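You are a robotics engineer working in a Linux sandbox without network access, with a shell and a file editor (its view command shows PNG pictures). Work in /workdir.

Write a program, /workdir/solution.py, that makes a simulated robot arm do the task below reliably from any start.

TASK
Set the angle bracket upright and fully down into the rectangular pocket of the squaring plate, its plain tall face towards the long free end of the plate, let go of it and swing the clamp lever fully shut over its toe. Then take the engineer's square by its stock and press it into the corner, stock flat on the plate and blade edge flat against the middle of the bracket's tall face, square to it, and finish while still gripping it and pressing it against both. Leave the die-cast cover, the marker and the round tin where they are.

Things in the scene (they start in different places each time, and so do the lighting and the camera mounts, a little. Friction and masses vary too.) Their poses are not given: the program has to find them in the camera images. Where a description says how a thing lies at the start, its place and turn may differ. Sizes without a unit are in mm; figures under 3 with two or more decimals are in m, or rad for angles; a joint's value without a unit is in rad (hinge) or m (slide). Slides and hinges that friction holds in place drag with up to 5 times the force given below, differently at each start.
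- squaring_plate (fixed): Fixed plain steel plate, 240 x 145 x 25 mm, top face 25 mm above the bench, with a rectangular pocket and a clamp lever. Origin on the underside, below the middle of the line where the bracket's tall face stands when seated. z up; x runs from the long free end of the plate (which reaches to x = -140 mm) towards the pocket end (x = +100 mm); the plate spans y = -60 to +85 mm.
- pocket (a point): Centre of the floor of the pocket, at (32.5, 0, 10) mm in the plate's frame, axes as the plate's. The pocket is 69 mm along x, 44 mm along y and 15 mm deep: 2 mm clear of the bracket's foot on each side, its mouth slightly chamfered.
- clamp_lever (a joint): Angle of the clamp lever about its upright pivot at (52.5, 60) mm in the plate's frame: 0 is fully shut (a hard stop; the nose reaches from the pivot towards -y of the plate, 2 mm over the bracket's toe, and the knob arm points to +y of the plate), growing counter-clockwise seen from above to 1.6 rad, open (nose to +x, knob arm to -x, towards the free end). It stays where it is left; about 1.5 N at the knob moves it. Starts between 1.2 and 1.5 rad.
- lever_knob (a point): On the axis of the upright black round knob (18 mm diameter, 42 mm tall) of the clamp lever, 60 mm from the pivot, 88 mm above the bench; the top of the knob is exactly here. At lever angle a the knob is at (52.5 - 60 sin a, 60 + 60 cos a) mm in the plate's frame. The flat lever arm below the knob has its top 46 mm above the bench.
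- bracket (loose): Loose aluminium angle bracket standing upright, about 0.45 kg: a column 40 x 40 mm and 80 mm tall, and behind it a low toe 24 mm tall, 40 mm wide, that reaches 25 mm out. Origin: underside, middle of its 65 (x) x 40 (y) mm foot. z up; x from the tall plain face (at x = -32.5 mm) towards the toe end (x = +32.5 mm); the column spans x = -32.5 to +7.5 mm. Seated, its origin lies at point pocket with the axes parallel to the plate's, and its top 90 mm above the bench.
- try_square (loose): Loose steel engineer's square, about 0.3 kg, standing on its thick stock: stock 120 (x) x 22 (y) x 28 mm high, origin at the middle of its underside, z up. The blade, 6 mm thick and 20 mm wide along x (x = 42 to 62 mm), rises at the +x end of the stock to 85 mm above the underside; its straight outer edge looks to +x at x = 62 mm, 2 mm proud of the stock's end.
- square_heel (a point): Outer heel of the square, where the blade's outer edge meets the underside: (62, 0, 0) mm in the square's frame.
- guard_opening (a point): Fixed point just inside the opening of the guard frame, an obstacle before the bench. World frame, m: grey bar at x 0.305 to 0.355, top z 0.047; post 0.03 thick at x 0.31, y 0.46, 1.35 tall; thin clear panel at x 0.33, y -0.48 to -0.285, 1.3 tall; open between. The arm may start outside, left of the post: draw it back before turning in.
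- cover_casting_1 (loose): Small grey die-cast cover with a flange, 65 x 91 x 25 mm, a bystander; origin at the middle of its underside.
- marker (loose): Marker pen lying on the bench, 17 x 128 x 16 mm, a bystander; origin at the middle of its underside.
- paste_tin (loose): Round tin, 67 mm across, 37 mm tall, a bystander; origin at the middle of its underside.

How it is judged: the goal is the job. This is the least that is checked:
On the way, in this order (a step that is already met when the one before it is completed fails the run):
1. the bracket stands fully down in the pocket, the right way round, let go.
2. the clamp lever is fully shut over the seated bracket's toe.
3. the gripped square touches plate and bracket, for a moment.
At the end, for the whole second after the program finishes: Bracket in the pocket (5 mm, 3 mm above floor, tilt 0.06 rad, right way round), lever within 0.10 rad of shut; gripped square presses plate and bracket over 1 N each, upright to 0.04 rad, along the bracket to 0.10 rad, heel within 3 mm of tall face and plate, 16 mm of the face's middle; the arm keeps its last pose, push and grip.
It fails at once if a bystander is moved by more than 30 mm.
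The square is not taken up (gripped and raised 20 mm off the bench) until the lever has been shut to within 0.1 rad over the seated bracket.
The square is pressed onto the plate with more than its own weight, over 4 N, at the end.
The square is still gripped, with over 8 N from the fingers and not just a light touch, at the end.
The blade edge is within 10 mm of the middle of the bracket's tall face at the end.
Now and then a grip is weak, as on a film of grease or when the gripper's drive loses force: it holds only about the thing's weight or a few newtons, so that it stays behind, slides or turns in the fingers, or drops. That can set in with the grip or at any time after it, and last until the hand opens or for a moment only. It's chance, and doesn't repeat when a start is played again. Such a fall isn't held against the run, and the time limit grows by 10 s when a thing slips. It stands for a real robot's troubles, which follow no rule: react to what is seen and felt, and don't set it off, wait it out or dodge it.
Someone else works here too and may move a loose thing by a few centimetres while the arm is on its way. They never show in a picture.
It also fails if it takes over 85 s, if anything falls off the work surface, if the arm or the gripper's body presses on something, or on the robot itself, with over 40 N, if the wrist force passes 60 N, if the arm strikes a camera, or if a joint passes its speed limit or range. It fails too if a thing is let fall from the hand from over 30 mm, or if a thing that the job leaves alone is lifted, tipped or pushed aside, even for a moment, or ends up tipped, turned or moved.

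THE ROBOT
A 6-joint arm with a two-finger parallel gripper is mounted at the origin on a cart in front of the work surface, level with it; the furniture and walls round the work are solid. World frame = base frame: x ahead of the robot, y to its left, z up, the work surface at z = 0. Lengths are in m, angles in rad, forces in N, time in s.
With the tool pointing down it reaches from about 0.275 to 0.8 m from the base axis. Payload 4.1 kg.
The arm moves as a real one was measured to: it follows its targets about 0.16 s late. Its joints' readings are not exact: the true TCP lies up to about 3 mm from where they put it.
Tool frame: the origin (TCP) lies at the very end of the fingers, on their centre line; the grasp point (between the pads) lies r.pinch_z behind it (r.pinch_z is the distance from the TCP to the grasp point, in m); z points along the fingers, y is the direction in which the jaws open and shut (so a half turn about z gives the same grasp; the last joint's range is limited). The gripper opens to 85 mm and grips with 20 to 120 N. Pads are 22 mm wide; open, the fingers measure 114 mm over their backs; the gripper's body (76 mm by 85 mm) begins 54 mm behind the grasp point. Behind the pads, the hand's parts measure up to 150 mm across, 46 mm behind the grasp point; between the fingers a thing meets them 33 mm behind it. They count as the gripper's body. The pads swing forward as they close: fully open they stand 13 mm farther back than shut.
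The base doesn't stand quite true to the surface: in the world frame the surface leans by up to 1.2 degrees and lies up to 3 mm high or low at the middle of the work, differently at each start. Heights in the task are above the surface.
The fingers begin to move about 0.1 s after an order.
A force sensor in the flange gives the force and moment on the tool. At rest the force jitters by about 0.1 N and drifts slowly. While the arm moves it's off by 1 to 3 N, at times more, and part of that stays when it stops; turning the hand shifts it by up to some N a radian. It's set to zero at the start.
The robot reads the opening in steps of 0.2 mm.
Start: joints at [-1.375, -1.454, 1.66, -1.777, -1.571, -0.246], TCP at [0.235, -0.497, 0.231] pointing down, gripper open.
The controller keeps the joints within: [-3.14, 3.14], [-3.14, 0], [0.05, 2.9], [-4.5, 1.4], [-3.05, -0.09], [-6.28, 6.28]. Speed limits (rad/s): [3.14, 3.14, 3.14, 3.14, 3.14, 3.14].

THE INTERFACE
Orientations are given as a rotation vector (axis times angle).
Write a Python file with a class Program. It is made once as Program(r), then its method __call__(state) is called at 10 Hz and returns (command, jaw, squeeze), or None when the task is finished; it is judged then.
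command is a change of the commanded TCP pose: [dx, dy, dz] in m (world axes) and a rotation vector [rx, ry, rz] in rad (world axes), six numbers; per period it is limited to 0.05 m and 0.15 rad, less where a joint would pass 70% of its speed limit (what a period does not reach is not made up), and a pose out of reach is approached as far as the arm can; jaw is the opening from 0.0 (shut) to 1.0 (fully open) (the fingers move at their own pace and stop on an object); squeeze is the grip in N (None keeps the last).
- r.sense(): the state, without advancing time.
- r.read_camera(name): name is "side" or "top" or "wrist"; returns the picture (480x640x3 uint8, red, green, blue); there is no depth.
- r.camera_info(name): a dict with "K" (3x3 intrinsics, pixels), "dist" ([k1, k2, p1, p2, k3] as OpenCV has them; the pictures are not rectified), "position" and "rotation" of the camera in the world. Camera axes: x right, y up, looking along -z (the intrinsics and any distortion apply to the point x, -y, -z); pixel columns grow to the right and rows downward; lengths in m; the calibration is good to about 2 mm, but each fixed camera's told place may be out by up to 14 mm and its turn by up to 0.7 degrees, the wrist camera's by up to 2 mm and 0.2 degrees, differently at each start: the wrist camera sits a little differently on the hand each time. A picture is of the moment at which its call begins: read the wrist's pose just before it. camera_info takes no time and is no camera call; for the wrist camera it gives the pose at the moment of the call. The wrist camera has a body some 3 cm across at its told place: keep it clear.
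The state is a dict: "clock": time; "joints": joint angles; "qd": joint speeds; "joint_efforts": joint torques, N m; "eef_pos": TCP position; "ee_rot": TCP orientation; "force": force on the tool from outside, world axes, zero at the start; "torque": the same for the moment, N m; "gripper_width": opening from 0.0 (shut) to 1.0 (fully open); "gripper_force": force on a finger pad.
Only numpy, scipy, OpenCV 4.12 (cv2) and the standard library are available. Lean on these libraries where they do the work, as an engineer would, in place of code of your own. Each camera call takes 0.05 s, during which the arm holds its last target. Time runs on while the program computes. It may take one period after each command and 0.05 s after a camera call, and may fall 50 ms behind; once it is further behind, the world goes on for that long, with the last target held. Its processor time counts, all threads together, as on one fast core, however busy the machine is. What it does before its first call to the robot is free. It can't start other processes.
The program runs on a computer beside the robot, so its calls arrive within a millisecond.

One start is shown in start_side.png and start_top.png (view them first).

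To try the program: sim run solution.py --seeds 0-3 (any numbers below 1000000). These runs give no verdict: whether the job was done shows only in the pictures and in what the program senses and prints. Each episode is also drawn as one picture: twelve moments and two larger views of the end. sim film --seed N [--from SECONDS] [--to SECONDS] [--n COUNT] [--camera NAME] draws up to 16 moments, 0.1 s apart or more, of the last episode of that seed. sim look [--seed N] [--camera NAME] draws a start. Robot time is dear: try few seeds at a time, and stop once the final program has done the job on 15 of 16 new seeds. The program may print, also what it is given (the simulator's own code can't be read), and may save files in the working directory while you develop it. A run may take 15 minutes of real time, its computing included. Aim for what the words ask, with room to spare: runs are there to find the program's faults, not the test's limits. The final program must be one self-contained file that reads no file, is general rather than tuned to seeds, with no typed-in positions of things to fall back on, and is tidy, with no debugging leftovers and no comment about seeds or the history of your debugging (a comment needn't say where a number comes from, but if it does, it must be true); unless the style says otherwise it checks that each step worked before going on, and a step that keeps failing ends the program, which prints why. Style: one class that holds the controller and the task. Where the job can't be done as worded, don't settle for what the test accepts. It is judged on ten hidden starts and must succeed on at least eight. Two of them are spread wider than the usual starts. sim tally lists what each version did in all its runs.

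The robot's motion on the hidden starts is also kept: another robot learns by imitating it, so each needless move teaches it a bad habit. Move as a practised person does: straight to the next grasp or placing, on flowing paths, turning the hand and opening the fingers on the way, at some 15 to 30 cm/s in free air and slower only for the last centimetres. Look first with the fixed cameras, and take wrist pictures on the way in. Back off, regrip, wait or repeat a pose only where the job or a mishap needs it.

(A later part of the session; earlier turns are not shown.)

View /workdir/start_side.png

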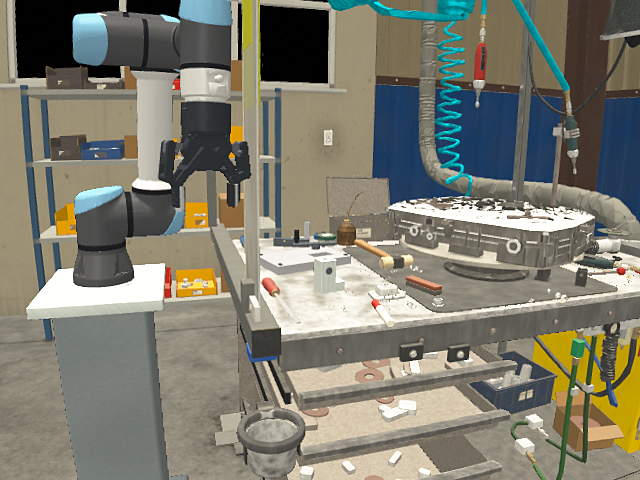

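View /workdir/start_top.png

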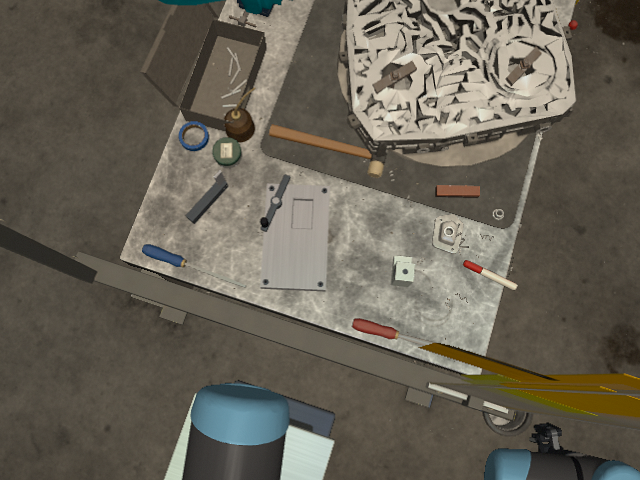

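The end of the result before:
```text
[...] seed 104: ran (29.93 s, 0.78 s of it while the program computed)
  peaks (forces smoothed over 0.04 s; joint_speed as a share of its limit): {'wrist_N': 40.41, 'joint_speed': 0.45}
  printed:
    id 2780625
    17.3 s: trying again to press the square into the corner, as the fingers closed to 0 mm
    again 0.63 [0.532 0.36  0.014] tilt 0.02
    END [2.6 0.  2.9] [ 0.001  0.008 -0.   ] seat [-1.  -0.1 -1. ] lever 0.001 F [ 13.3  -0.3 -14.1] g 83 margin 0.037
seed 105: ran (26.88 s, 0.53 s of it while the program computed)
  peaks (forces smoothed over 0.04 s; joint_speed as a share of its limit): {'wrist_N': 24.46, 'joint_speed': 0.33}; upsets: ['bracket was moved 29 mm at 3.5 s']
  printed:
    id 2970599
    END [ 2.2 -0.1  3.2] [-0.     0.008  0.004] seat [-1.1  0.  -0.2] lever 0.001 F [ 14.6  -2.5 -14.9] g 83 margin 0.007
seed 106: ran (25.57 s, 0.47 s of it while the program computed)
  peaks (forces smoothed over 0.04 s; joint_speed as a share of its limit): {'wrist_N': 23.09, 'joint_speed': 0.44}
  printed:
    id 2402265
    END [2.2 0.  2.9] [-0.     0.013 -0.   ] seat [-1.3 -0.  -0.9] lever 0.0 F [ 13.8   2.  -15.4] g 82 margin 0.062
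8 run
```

```bash
cd /workdir; python3 an.py fits 2774747 6 15 | grep -v -e held -e lever;  python3 an.py fits 2774747 22 30| grep -v -e lever; python3 an.py pics 2774747 8 13.3 6; cp m.png m1.png;  python3 an.py pics 2774747 24 30 6; cp m.png m2.png; python3 an.py fits 2780625 14.5 21| grep square; python3 an.py pics 2780625 14.5 19.5 9; python3 an.py log 2780625 15 18
```

View /workdir/m1.png

View /workdir/m2.png

View /workdir/m.png

```text
7.47 plate         q0.13 n48 [627.9 -69.4   0.7   0.0   0.1   3.2]
7.72 plate         q0.49 n58 [579.3 -51.6  -0.8  -0.1   0.1   9.8]
7.97 plate         q0.13 n101 [ 597.7 -120.9    2.5   -0.0    0.0   15.8]
8.22 plate         q0.13 n62 [629.1 -62.7  -0.1  -0.0   0.1   7.9]
8.47 plate         q0.15 n33 [580.9 -71.1   0.0   0.0   0.1  11.1]
8.72 plate         q0.15 n33 [581.0 -71.3  -0.0   0.0   0.1  11.2]
8.97 plate         q0.14 n33 [581.0 -71.3  -0.1   0.0   0.1  11.1]
9.97 plate         q0.14 n97 [633.4 -83.1   1.3  -0.1   0.1  11.1]
10.22 plate         q0.57 n29 [578.5 -52.5  -0.6   0.0   0.2   9.5]
10.47 plate         q0.76 n29 [578.6 -52.1  -1.1   0.0   0.2   9.5]
10.72 plate         q0.69 n29 [578.7 -51.8  -1.6   0.0   0.2   9.5]
10.97 plate         q0.74 n48 [578.6 -52.2  -1.9   0.1   0.2   9.6]
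11.22 plate         q0.56 n47 [578.3 -52.2  -1.2   0.0   0.3   9.6]
12.92 plate         q0.54 n49 [578.1 -52.4  -1.0   0.0   0.3   9.6]
12.92 bracket       q0.80 n72 [610.6 -47.1   5.6   0.2   0.3  10.8]
13.17 plate         q0.54 n49 [578.5 -52.5  -0.8   0.0   0.3   9.6]
13.17 bracket       q0.82 n72 [610.6 -47.0   6.0   0.3   0.3  10.8]
13.42 plate         q0.50 n51 [578.0 -52.2   0.1  -0.0   0.4   9.6]
13.42 bracket       q0.86 n70 [610.6 -46.9   5.7   0.4   0.3  10.8]
22.12 plate         q0.57 n73 [575.5 -54.4  -1.5   0.0   0.7   9.2]
22.37 plate         q0.70 n63 [575.8 -54.8  -2.0   0.0   0.7   9.3]
24.62 plate         q0.81 n50 [576.3 -52.8  -1.9   0.0   0.7   9.4]
24.87 plate         q0.80 n43 [575.8 -53.0  -1.7   0.1   0.7   9.4]
25.12 plate         q0.78 n44 [575.8 -52.9  -1.3   0.1   0.7   9.4]
25.57 square        q0.09 n17 [ 609.1  236.1    0.6   -0.1   -0.0 -123.2]
25.82 square        q0.34 n72 [575.1 213.5  -0.4  -0.1  -0.1 142.1]
26.07 square        q0.39 n95 [594.4 199.3   0.4   0.2  -0.1 -38.2]
26.32 square        q0.48 n90 [593.8 199.3   1.4   0.1  -0.2 -38.3]
26.57 square        q0.49 n92 [578.2 211.8   3.1  -0.2  -0.1 141.6]
26.82 square        q0.49 n92 [578.2 211.8   3.0  -0.2  -0.1 141.6]
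27.07 square        q0.49 n92 [578.2 211.8   3.1  -0.2  -0.1 141.6]
27.32 square        q0.48 n92 [578.0 211.9   2.7  -0.1  -0.1 141.6]
27.57 square        q0.49 n92 [578.0 212.0   2.6  -0.1  -0.1 141.6]
27.82 square        q0.49 n92 [578.2 211.8   3.0  -0.1  -0.1 141.6]
28.07 square        q0.49 n92 [578.2 211.8   3.0  -0.1  -0.1 141.6]
29.32 again square  q0.72 n111 [574.7 212.7  -1.9  -0.5   0.7 -38.3]
29.91 square        q0.73 n103 [575.0 212.7  -2.4  -0.6   0.7 -38.6]
14.72 square        q0.45 n94 [ 523.1  361.9   -0.9   -0.6   -0.1 -173.5]
14.97 square        q0.60 n71 [ 532.8  363.4   -1.2   -0.5   -0.1 -173.5]
15.22 square        q0.80 n59 [ 532.7  363.3   -0.4   -0.6   -0.2 -173.4]
15.47 square        q0.66 n72 [ 533.2  363.3   -0.1   -0.7   -0.2 -173.5]
15.72 square        q0.78 n49 [533.8 363.1  -1.2  -0.3  -0.2   6.4]
15.97 square        q0.81 n57 [534.7 362.3   0.9   0.3  -0.1   6.4]
16.22 square        q0.88 n44 [534.4 362.6   0.7   0.5  -0.1   6.4]
16.47 square        q0.89 n45 [533.7 362.9   0.7   0.6  -0.1   6.5]
19.22 again square  q0.63 n92 [531.9 360.5  14.3   0.6   1.0   8.4]
19.83 square        q0.67 n93 [532.0 360.5  13.1   0.6   0.9   8.4]
20.08 square        q0.69 n95 [532.0 360.4  12.5   0.6   0.9   8.4]
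20.33 square        q0.77 n96 [531.5 360.4  11.9   0.6   1.0   8.5]
20.58 square        q0.67 n95 [532.0 360.5  11.1   0.6   1.1   8.4]
20.83 square        q0.73 n94 [532.4 360.7   9.9   0.6   1.0   8.5]
15.12 press_square/take/pick/follow          [534.6 327.6 143.9] [-0.8  6.2 -6.3] F [ 0.6 -0.7 -0.8] w42.0 g0 cpu1
15.22 press_square/take/pick/follow          [534.3 329.8 141.9] [-1.0  6.8 -8.7] F [ 0.2 -0.6  0.4] w42.0 g0 cpu18
15.37 press_square/take/pick/follow          [533.9 333.1 138.2] [ -1.0   6.3 -11.2] F [ 0.2 -0.2 -0.5] w42.0 g0 cpu1
15.47 press_square/take/pick/follow          [533.6 335.4 134.8] [ -1.2   6.8 -15.9] F [ 0.0 -1.0  0.6] w42.0 g0 cpu21
15.62 press_square/take/pick/follow          [533.0 338.8 128.1] [ -1.1   6.3 -19.3] F [-0.4 -0.1  0.7] w42.0 g0 cpu0
15.72 press_square/take/pick/follow          [532.7 341.1 122.0] [ -1.3  11.1 -43.9] F [-1.2 -1.0  0.8] w42.0 g0 cpu110
15.87 press_square/take/pick/follow          [532.3 344.9 109.1] [ -0.6   9.1 -40.4] F [-1.6 -2.0  2.4] w42.0 g0 cpu0
15.97 press_square/take/pick/follow          [532.1 349.3  91.1] [  0.0   5.5 -26.6] F [-1.4 -0.4 -0.1] w42.0 g0 cpu14
16.12 press_square/take/pick/hold            [531.6 353.1  72.6] [  0.9   2.3 -11.7] F [-1.7 -0.4 -1.0] w42.0 g0 cpu0
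16.22 press_square/take/pick/hold            [532.0 354.2  67.1] [ 0.9  1.7 -9.9] F [-0.0 -1.7  0.1] w42.0 g0 cpu14
16.37 press_square/take/pick/hold            [532.4 355.2  61.8] [ 1.0  1.2 -8.4] F [-1.4 -1.2  0.4] w42.0 g0 cpu0
16.47 press_square/take/pick/close_on/hold   [532.8 355.6  58.8] [ 1.0  1.3 -9.0] F [-1.7 -1.5  1.7] w42.0 g0 cpu10
16.62 press_square/take/pick/close_on/hold   [533.2 356.3  54.3] [ 1.0  1.1 -8.3] F [-0.5 -1.6  0.9] w42.0 g0 cpu0
16.72 press_square/take/pick/close_on/hold   [533.7 356.7  51.3] [ 1.0  1.2 -9.1] F [ 1.1 -0.2  0.1] w28.8 g0 cpu1
16.82 press_square/take/pick/close_on/hold   [534.1 357.2  47.8] [ 1.1  1.3 -9.3] F [0.3 1.7 0.1] w13.9 g0 cpu1
16.92 press_square/take/pick/close_on/hold   [534.5 357.7  44.1] [ 1.1  1.3 -9.3] F [ 1.1 -0.3  1.4] w0.5 g0 cpu1
17.02 press_square/take/pick/close_on/hold   [534.9 358.2  40.4] [ 1.1  1.3 -9.3] F [2.0 0.7 0.8] w0.0 g0 cpu0
17.12 press_square/take/pick/close_on/hold   [535.3 358.8  36.7] [ 1.1  1.3 -9.3] F [-0.1  0.4  0.2] w0.0 g0 cpu0
17.22 press_square/take/pick/close_on/hold   [535.8 359.2  32.9] [ 1.1  1.3 -9.4] F [-0.6  1.5  1.2] w0.0 g0 cpu0
17.32 recover/hold                           [536.7 360.0  29.9] [ 0.1  0.2 -2.1] F [-5.0  0.3 25.7] w0.0 g13 cpu1
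17.42 recover/hold                           [538.6 361.0  29.6] [-1.9 -1.1  0.3] F [-4.6 -1.2 41.9] w-0.0 g21 cpu0
17.52 recover/follow                         [538.5 361.0  30.0] [-1.8 -1.0  2.6] F [ 2.7  2.2 20.1] w-0.0 g10 cpu1
17.62 recover/follow                         [537.7 360.5  30.5] [-1.0 -0.5 10.1] F [1.5 1.8 5.3] w-0.0 g3 cpu0
17.72 recover/follow                         [536.8 360.0  32.1] [-0.1 -0.0 21.9] F [-0.5  0.9 -1.5] w13.2 g0 cpu1
17.82 recover/follow                         [536.6 359.9  37.9] [ 0.1  0.1 32.1] F [-1.1  0.9 -1.3] w28.1 g0 cpu0
17.92 recover/follow                         [536.7 360.0  48.5] [ 0.0  0.0 37.5] F [ 0.0  0.3 -0.8] w42.9 g0 cpu1
```

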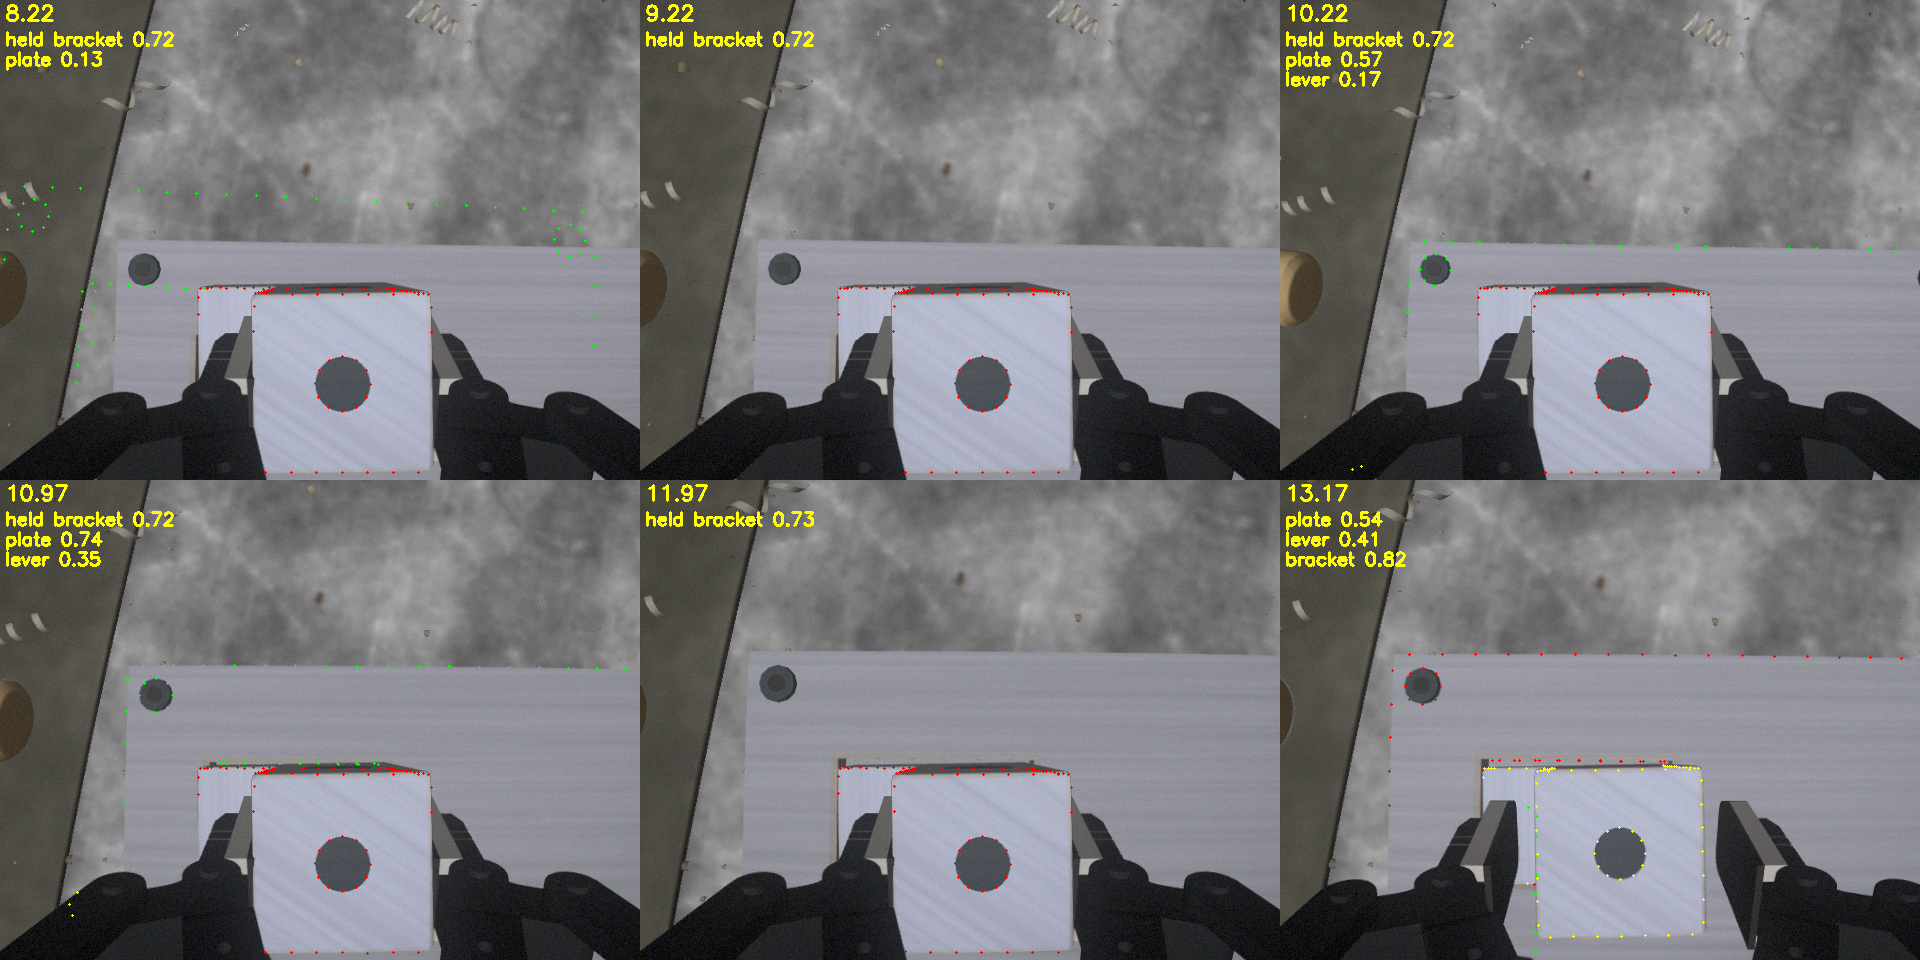

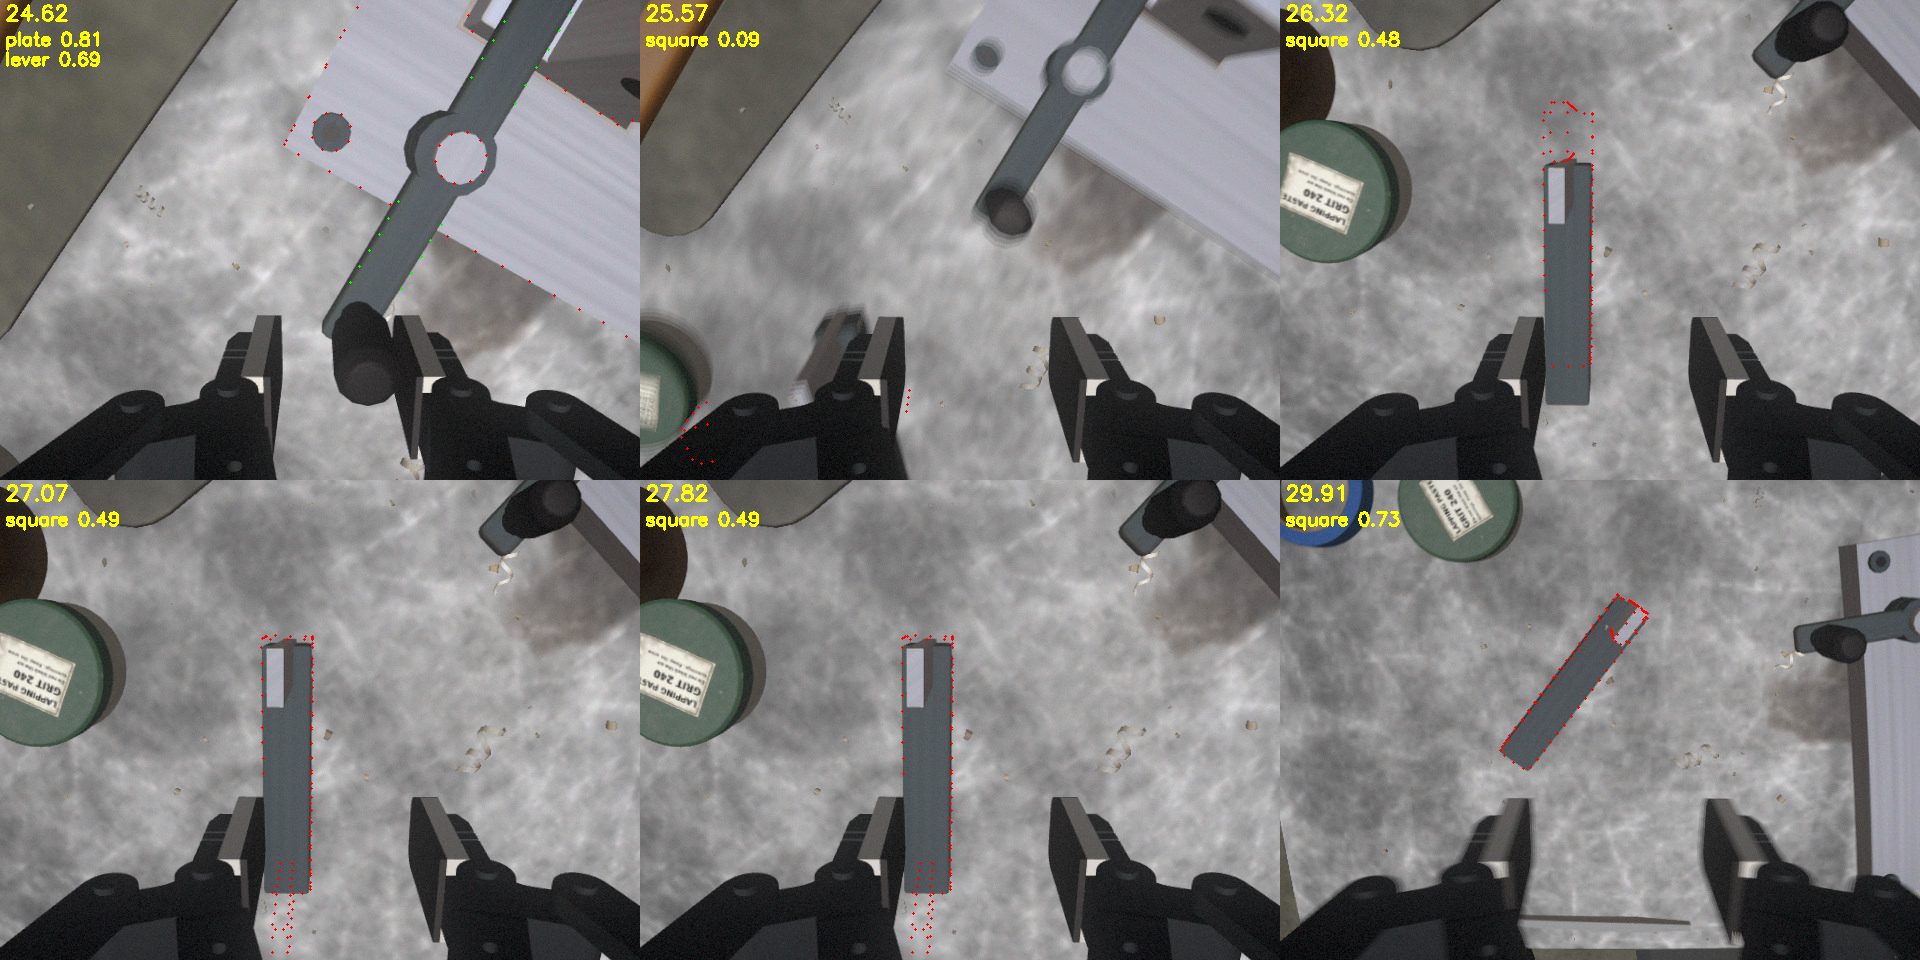

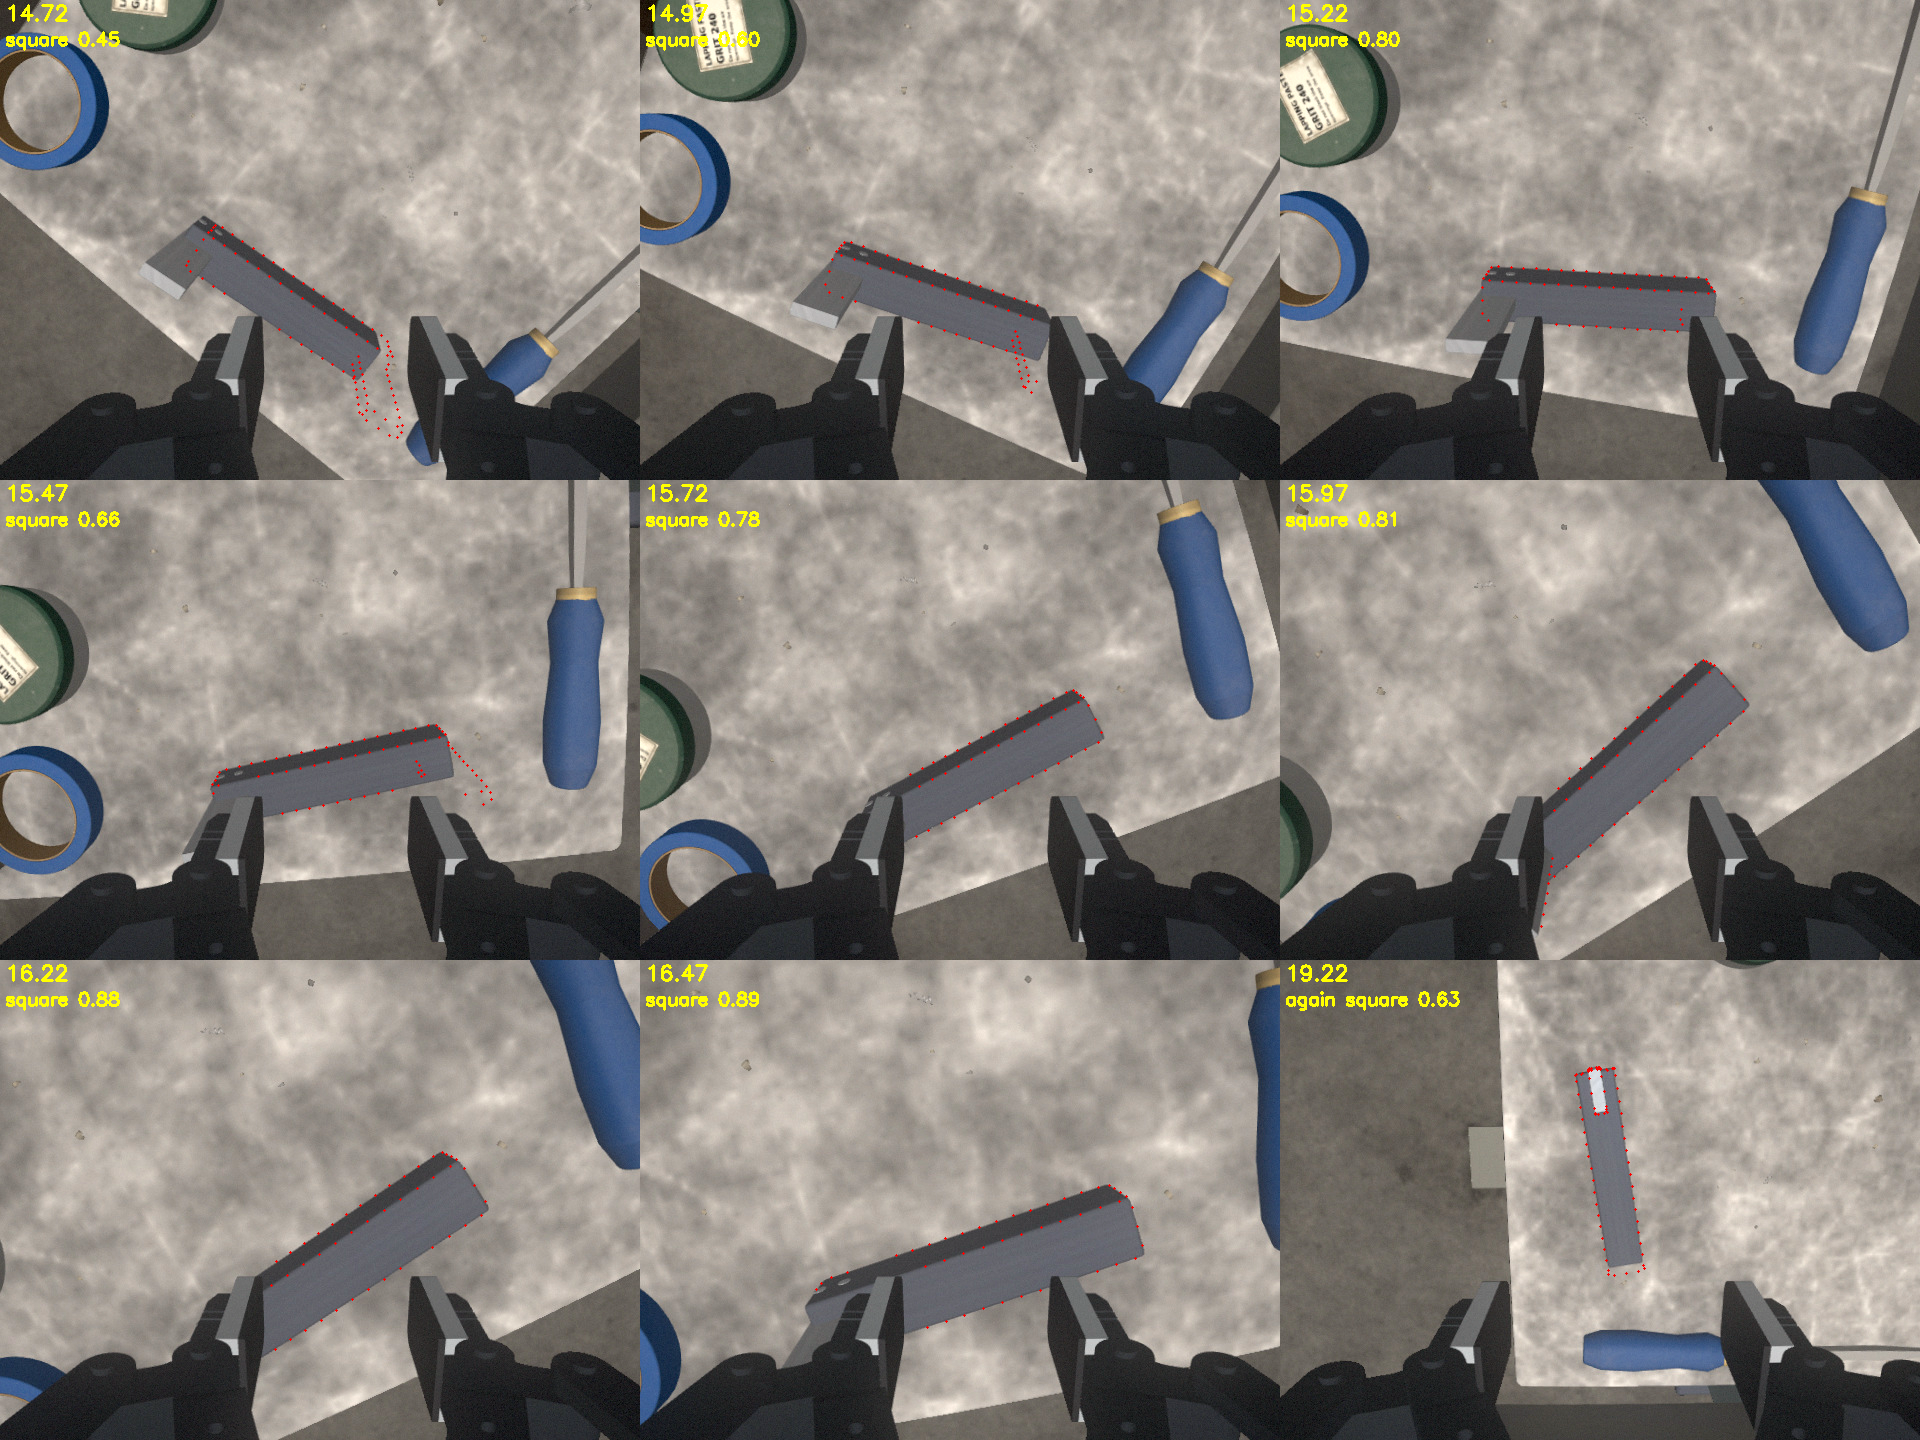

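```bash
cd /workdir; python3 an.py fits 2630510 18 48 | grep square | awk 'NR%3==0'; python3 an.py pics 2630510 20 46 9; cp m.png m1.png; python3 an.py fits 2407000 16 26 | grep square | awk 'NR%2==0'; python3 an.py pics 2407000 18 24 6; python3 an.py log 2630510 21 28
```

View /workdir/m1.png

View /workdir/m.png

```text
19.07 held square   q0.62 n77 [  7.7   1.2 -10.6   7.1  -3.6  -0.3]
19.82 held square   q0.64 n75 [  7.7   1.1 -10.2   7.0  -3.5  -0.3]
20.57 held square   q0.61 n75 [  7.7   1.1 -10.2   7.0  -3.5  -0.4]
21.32 held square   q0.61 n76 [  7.7   1.2 -10.8   7.1  -3.5  -0.4]
22.07 held square   q0.68 n69 [ 8.1  0.7 -3.4  2.6 -0.1 -0.0]
22.82 held square   q0.73 n66 [ 3.7  0.6 -0.4  2.2  1.6 -0.0]
23.57 held square   q0.62 n42 [ 0.8  0.6  0.2  2.4  2.8 -0.0]
24.32 held square   q0.64 n40 [0.6 0.6 0.1 2.4 2.9 0.0]
25.07 held square   q0.64 n40 [ 0.7  0.6  0.0  2.4  2.8 -0.0]
27.52 again square  q0.81 n84 [490.7   7.0  24.8   0.2  -1.3  -9.0]
28.36 square        q0.87 n84 [491.2   7.1  25.3   0.2  -1.4  -9.0]
29.11 square        q0.88 n59 [491.3   7.0  23.1   0.3  -1.2  -9.0]
30.26 held square   q0.81 n36 [-5.7 -1.4 -8.4 -0.1  5.0 -0.0]
31.01 held square   q0.75 n63 [-6.2 -1.5 -8.7 -0.1  5.2  0.0]
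31.76 held square   q0.82 n63 [-6.1 -1.4 -7.9 -0.0  5.1 -0.0]
32.51 held square   q0.81 n63 [-6.1 -1.3 -8.1  0.0  5.1 -0.1]
33.26 held square   q0.82 n63 [-5.8 -1.2 -7.5  0.1  5.1 -0.1]
34.01 held square   q0.81 n43 [-6.7 -1.2 -6.3  0.1  5.5 -0.1]
34.76 held square   q0.80 n43 [-6.7 -1.2 -6.0  0.1  5.5 -0.1]
35.51 held square   q0.80 n43 [-6.6 -1.2 -6.0  0.1  5.5 -0.1]
36.66 square        q0.80 n61 [490.4   6.7  21.9   0.2  -0.3  -9.2]
37.81 held square   q0.69 n63 [-5.3 -1.4 -8.0 -0.1  4.3 -0.1]
38.56 held square   q0.70 n66 [-5.3 -1.5 -8.2 -0.2  4.0 -0.1]
39.31 held square   q0.70 n66 [-5.3 -1.4 -8.1 -0.1  4.1 -0.2]
40.06 held square   q0.77 n43 [-5.7 -1.3 -4.7 -0.2  4.9 -0.1]
40.81 held square   q0.76 n43 [-5.7 -1.4 -4.8 -0.2  4.9 -0.0]
41.56 held square   q0.76 n43 [-5.6 -1.5 -4.7 -0.2  4.9  0.0]
42.71 square        q0.83 n68 [489.3   6.0  21.3   0.4   0.2  -9.3]
43.86 held square   q0.70 n63 [-4.4 -1.3 -7.2  0.0  4.0 -0.1]
44.61 held square   q0.72 n63 [-4.4 -1.2 -7.4  0.0  4.0 -0.2]
45.36 held square   q0.75 n63 [-4.3 -1.2 -6.0 -0.0  4.4 -0.2]
46.11 held square   q0.79 n63 [-4.9 -1.3 -5.3 -0.1  4.8 -0.1]
16.35 square        q0.85 n99 [ 576.5 -175.9   -2.0   -0.0   -0.7  -21.5]
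16.85 square        q0.73 n96 [ 576.8 -176.1   -1.7    0.0   -0.8  -21.7]
17.35 square        q0.74 n93 [ 577.1 -176.4   -1.7    0.0   -0.8  -21.6]
17.85 square        q0.82 n82 [ 577.8 -176.7   -0.6    0.1   -0.8  -21.6]
18.75 held square   q0.68 n63 [-5.5 -0.5 -6.0  0.0  5.0 -0.0]
19.25 held square   q0.80 n63 [-4.2 -0.6 -6.7  0.0  4.1  0.0]
19.75 held square   q0.81 n64 [-4.2 -0.5 -6.7  0.0  4.1  0.0]
20.25 held square   q0.81 n63 [-4.2 -0.6 -6.7  0.0  4.1  0.0]
20.75 held square   q0.84 n64 [-4.2 -0.5 -6.1  0.0  4.3  0.0]
21.25 held square   q0.83 n64 [-4.2 -0.5 -6.1  0.0  4.3  0.0]
21.75 held square   q0.83 n64 [-4.2 -0.5 -6.1  0.0  4.2  0.1]
22.25 held square   q0.84 n63 [-4.2 -0.5 -6.4  0.0  4.2  0.1]
22.75 held square   q0.83 n63 [-4.1 -0.6 -6.5  0.0  4.1  0.1]
23.25 held square   q0.84 n44 [-4.8 -0.5 -4.6  0.0  4.9  0.1]
23.75 held square   q0.85 n36 [-4.4 -0.5 -4.6  0.0  4.6  0.1]
21.07 press_square/follow                    [460.7   8.7  91.2] [ -0.5   2.8 -33.5] F [-1.4  1.6 -3.4] w20.5 g76 cpu22
21.23 press_square/follow                    [459.6  11.2  74.0] [  2.8   0.1 -25.5] F [ 0.2  1.1 -3.8] w20.5 g76 cpu0
21.32 press_square/follow                    [460.1  11.5  63.4] [  6.2  -0.8 -20.2] F [ 0.1  0.6 -4.6] w20.5 g76 cpu21
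21.48 press_square/follow                    [462.0  11.4  51.1] [  8.5  -1.4 -11.2] F [-1.0  0.7 -4.7] w20.5 g76 cpu0
21.57 press_square/follow                    [464.7  11.0  45.9] [ 9.2 -1.5 -8.9] F [-0.1  1.0 -4.4] w20.5 g76 cpu28
21.73 press_square/press_into_corner/feel    [469.3  10.2  40.7] [ 6.7 -1.1 -5.8] F [-0.7  0.6 -4.4] w20.5 g76 cpu0
21.82 press_square/press_into_corner/feel    [472.1   9.8  38.1] [ 4.9 -0.8 -4.6] F [-1.2  1.6 -4.4] w20.5 g76 cpu21
21.98 press_square/press_into_corner/feel    [475.1   9.3  35.2] [ 2.3 -0.4 -2.6] F [-1.0  1.8 -3.8] w20.5 g76 cpu1
22.07 press_square/press_into_corner/feel    [476.2   9.1  33.9] [ 1.2 -0.2 -2.0] F [-0.8  1.5 -4.3] w20.5 g76 cpu44
22.23 press_square/press_into_corner/feel    [476.9   9.0  32.6] [ 0.4 -0.1 -1.4] F [-0.9  1.1 -3.4] w20.5 g76 cpu0
22.32 press_square/press_into_corner/hold    [477.1   9.0  32.0] [ 0.6 -0.1  0.0] F [-2.9  1.6  2.5] w20.5 g76 cpu14
22.48 press_square/press_into_corner/hold    [477.7   8.8  31.9] [ 0.6 -0.0  0.2] F [-3.9  1.7  8.7] w20.5 g77 cpu0
22.57 press_square/press_into_corner/hold    [477.7   8.8  32.0] [ 1.2 -0.1  0.2] F [-2.1  1.1  1.8] w20.5 g76 cpu14
22.73 press_square/press_into_corner/hold    [478.1   8.8  32.1] [ 1.4 -0.2  0.2] F [-2.0  1.8 -1.0] w20.5 g76 cpu1
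22.82 press_square/press_into_corner/hold    [478.6   8.7  32.1] [ 1.5 -0.2  0.1] F [-1.7  1.6 -1.5] w20.5 g76 cpu18
22.98 press_square/press_into_corner/hold    [479.2   8.6  32.1] [ 1.4 -0.2  0.1] F [-1.7  1.5 -1.6] w20.5 g76 cpu1
23.07 press_square/press_into_corner/hold    [479.7   8.6  32.1] [ 1.6 -0.3  0.1] F [-1.5  1.8 -2.2] w20.5 g76 cpu21
23.23 press_square/press_into_corner/hold    [480.4   8.5  32.1] [ 1.5 -0.3  0.1] F [-2.1  2.0 -1.6] w20.5 g76 cpu0
23.32 press_square/press_into_corner/hold    [480.8   8.4  32.1] [ 1.6 -0.3  0.1] F [-1.9  1.7 -1.7] w20.5 g76 cpu17
23.48 press_square/press_into_corner/hold    [481.5   8.3  32.1] [ 1.5 -0.3  0.1] F [-1.8  1.5 -2.0] w20.5 g76 cpu0
23.57 press_square/press_into_corner/hold    [482.0   8.2  32.1] [ 1.6 -0.3  0.1] F [-1.7  1.8 -2.0] w20.5 g76 cpu22
23.73 press_square/press_into_corner/hold    [482.7   8.1  32.1] [ 1.5 -0.3  0.2] F [-4.1  2.3  0.6] w20.5 g76 cpu0
23.82 press_square/press_into_corner/hold    [482.8   8.1  32.1] [ 0.8 -0.1  0.2] F [-10.3   3.3   5.9] w20.5 g77 cpu20
23.98 press_square/press_into_corner/hold    [482.9   8.1  32.1] [ 0.6 -0.1  0.2] F [-16.5   4.3  10.3] w20.5 g77 cpu0
24.07 press_square/press_into_corner/hold    [482.9   8.1  32.1] [ 0.7 -0.1  0.1] F [-13.0   3.4   7.6] w20.5 g77 cpu20
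24.23 press_square/press_into_corner/hold    [482.8   8.0  32.1] [ 0.7 -0.1  0.0] F [-11.6   3.5   6.6] w20.5 g77 cpu0
24.32 press_square/press_into_corner/hold    [482.9   8.0  32.1] [ 0.7 -0.1  0.0] F [-11.9   3.4   7.2] w20.5 g77 cpu12
24.48 press_square/press_into_corner/hold    [482.9   8.1  32.1] [ 0.7 -0.1 -0.0] F [-12.2   3.5   8.5] w20.5 g77 cpu0
24.57 press_square/press_into_corner/hold    [482.9   8.1  32.1] [ 0.7 -0.1 -0.0] F [-12.9   3.7   9.3] w20.5 g77 cpu15
24.73 press_square/press_into_corner/hold    [482.9   8.1  32.1] [ 0.7 -0.1 -0.0] F [-13.2   3.7  10.2] w20.5 g77 cpu0
24.82 recover/hold                           [482.9   8.0  32.1] [0.0 0.0 0.0] F [-13.7   3.9  10.7] w20.5 g77 cpu12
24.98 recover/hold                           [482.8   8.1  32.1] [ 0.0 -0.0 -0.0] F [-11.9   3.7   9.3] w20.5 g77 cpu1
25.07 recover/put_down/feel                  [482.7   8.1  32.1] [ 0.1 -0.0 -0.2] F [-7.6  2.9  5.0] w20.5 g76 cpu18
25.23 recover/put_down/feel                  [482.7   8.1  32.1] [ 0.2 -0.0 -0.7] F [-5.4  2.3  4.2] w20.5 g76 cpu0
25.32 recover/put_down/feel                  [482.7   8.1  32.0] [ 0.2 -0.0 -1.5] F [-7.5  3.3  8.3] w20.5 g77 cpu12
25.48 recover/put_down/release/hold          [482.7   8.1  31.9] [0.0 0.0 0.0] F [-13.2   5.0  20.4] w20.5 g78 cpu1
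25.57 recover/put_down/release/hold          [482.8   8.1  31.9] [-0.0  0.0  0.1] F [-15.5   6.0  25.5] w20.5 g79 cpu1
25.68 recover/put_down/release/hold          [482.8   8.1  31.6] [-0.1 -0.0  0.3] F [-1.2  2.0 -1.0] w34.0 g0 cpu0
25.77 recover/hold                           [482.8   8.1  31.8] [-0.0 -0.0  0.1] F [-0.9  1.8 -0.9] w38.9 g0 cpu2
25.88 recover/hold                           [482.8   8.1  31.9] [-0.0 -0.0  0.0] F [-0.8  1.9 -0.9] w38.9 g0 cpu0
25.98 recover/follow                         [482.8   8.1  31.9] [-0.0 -0.0  2.7] F [-1.0  2.1 -0.9] w38.9 g0 cpu10
26.12 recover/follow                         [482.7   8.1  32.1] [ 0.1 -0.0 10.5] F [-1.4  2.4 -1.2] w38.9 g0 cpu0
26.23 recover/follow                         [482.6   8.1  34.1] [ 0.1 -0.0 21.8] F [-0.2  1.9 -0.9] w52.1 g0 cpu0
26.32 recover/follow                         [482.6   8.1  40.0] [ 0.1 -0.0 31.9] F [ 0.1  1.3 -1.5] w59.9 g0 cpu0
26.43 recover/follow                         [482.7   8.1  50.5] [ 0.0  0.0 37.4] F [ 0.1  1.7 -0.1] w59.9 g0 cpu1
26.52 recover/follow                         [482.9   8.0  64.5] [-0.1  0.0 39.4] F [-1.0  1.2 -0.7] w59.9 g0 cpu0
26.62 recover/follow                         [483.0   8.0  80.0] [-0.2  0.1 40.0] F [-0.5  3.5 -0.6] w59.9 g0 cpu2
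26.73 recover/follow                         [483.1   8.0  95.8] [-0.2  0.2 40.1] F [-1.0  3.7 -0.1] w59.9 g0 cpu0
26.82 recover/follow                         [483.1   8.1 111.8] [-0.1  0.2 40.1] F [-0.0  1.3  0.1] w59.9 g0 cpu1
26.93 recover/follow                         [483.2   8.1 127.7] [-0.0  0.2 40.2] F [ 0.5  2.7 -1.1] w59.9 g0 cpu0
27.02 recover/follow                         [483.3   8.2 143.7] [ 0.1  0.2 38.8] F [ 0.1  2.0 -0.9] w59.9 g0 cpu0
27.12 recover/hold                           [483.4   8.3 159.6] [ 0.1  0.3 33.6] F [-0.5  1.9  0.2] w59.9 g0 cpu0
27.23 recover/hold                           [483.5   8.3 174.5] [-0.0  0.2 24.1] F [ 0.2  1.4 -0.2] w59.9 g0 cpu1
27.32 recover/hold                           [483.6   8.4 186.7] [-0.1  0.2 13.3] F [ 1.0  0.2 -0.1] w59.9 g0 cpu0
27.43 recover/hold                           [483.6   8.4 194.5] [-0.1  0.2  5.5] F [-0.8  1.8 -0.4] w59.9 g0 cpu1
27.52 press_square/take/pick/follow          [483.6   8.5 198.2] [ 0.4  0.0 -0.8] F [-1.2  2.0 -0.9] w59.9 g0 cpu398
27.86 press_square/take/pick/follow          [483.6   8.5 199.8] [  1.9  -0.4 -10.2] F [-1.0  1.5 -0.8] w59.9 g0 cpu17
```

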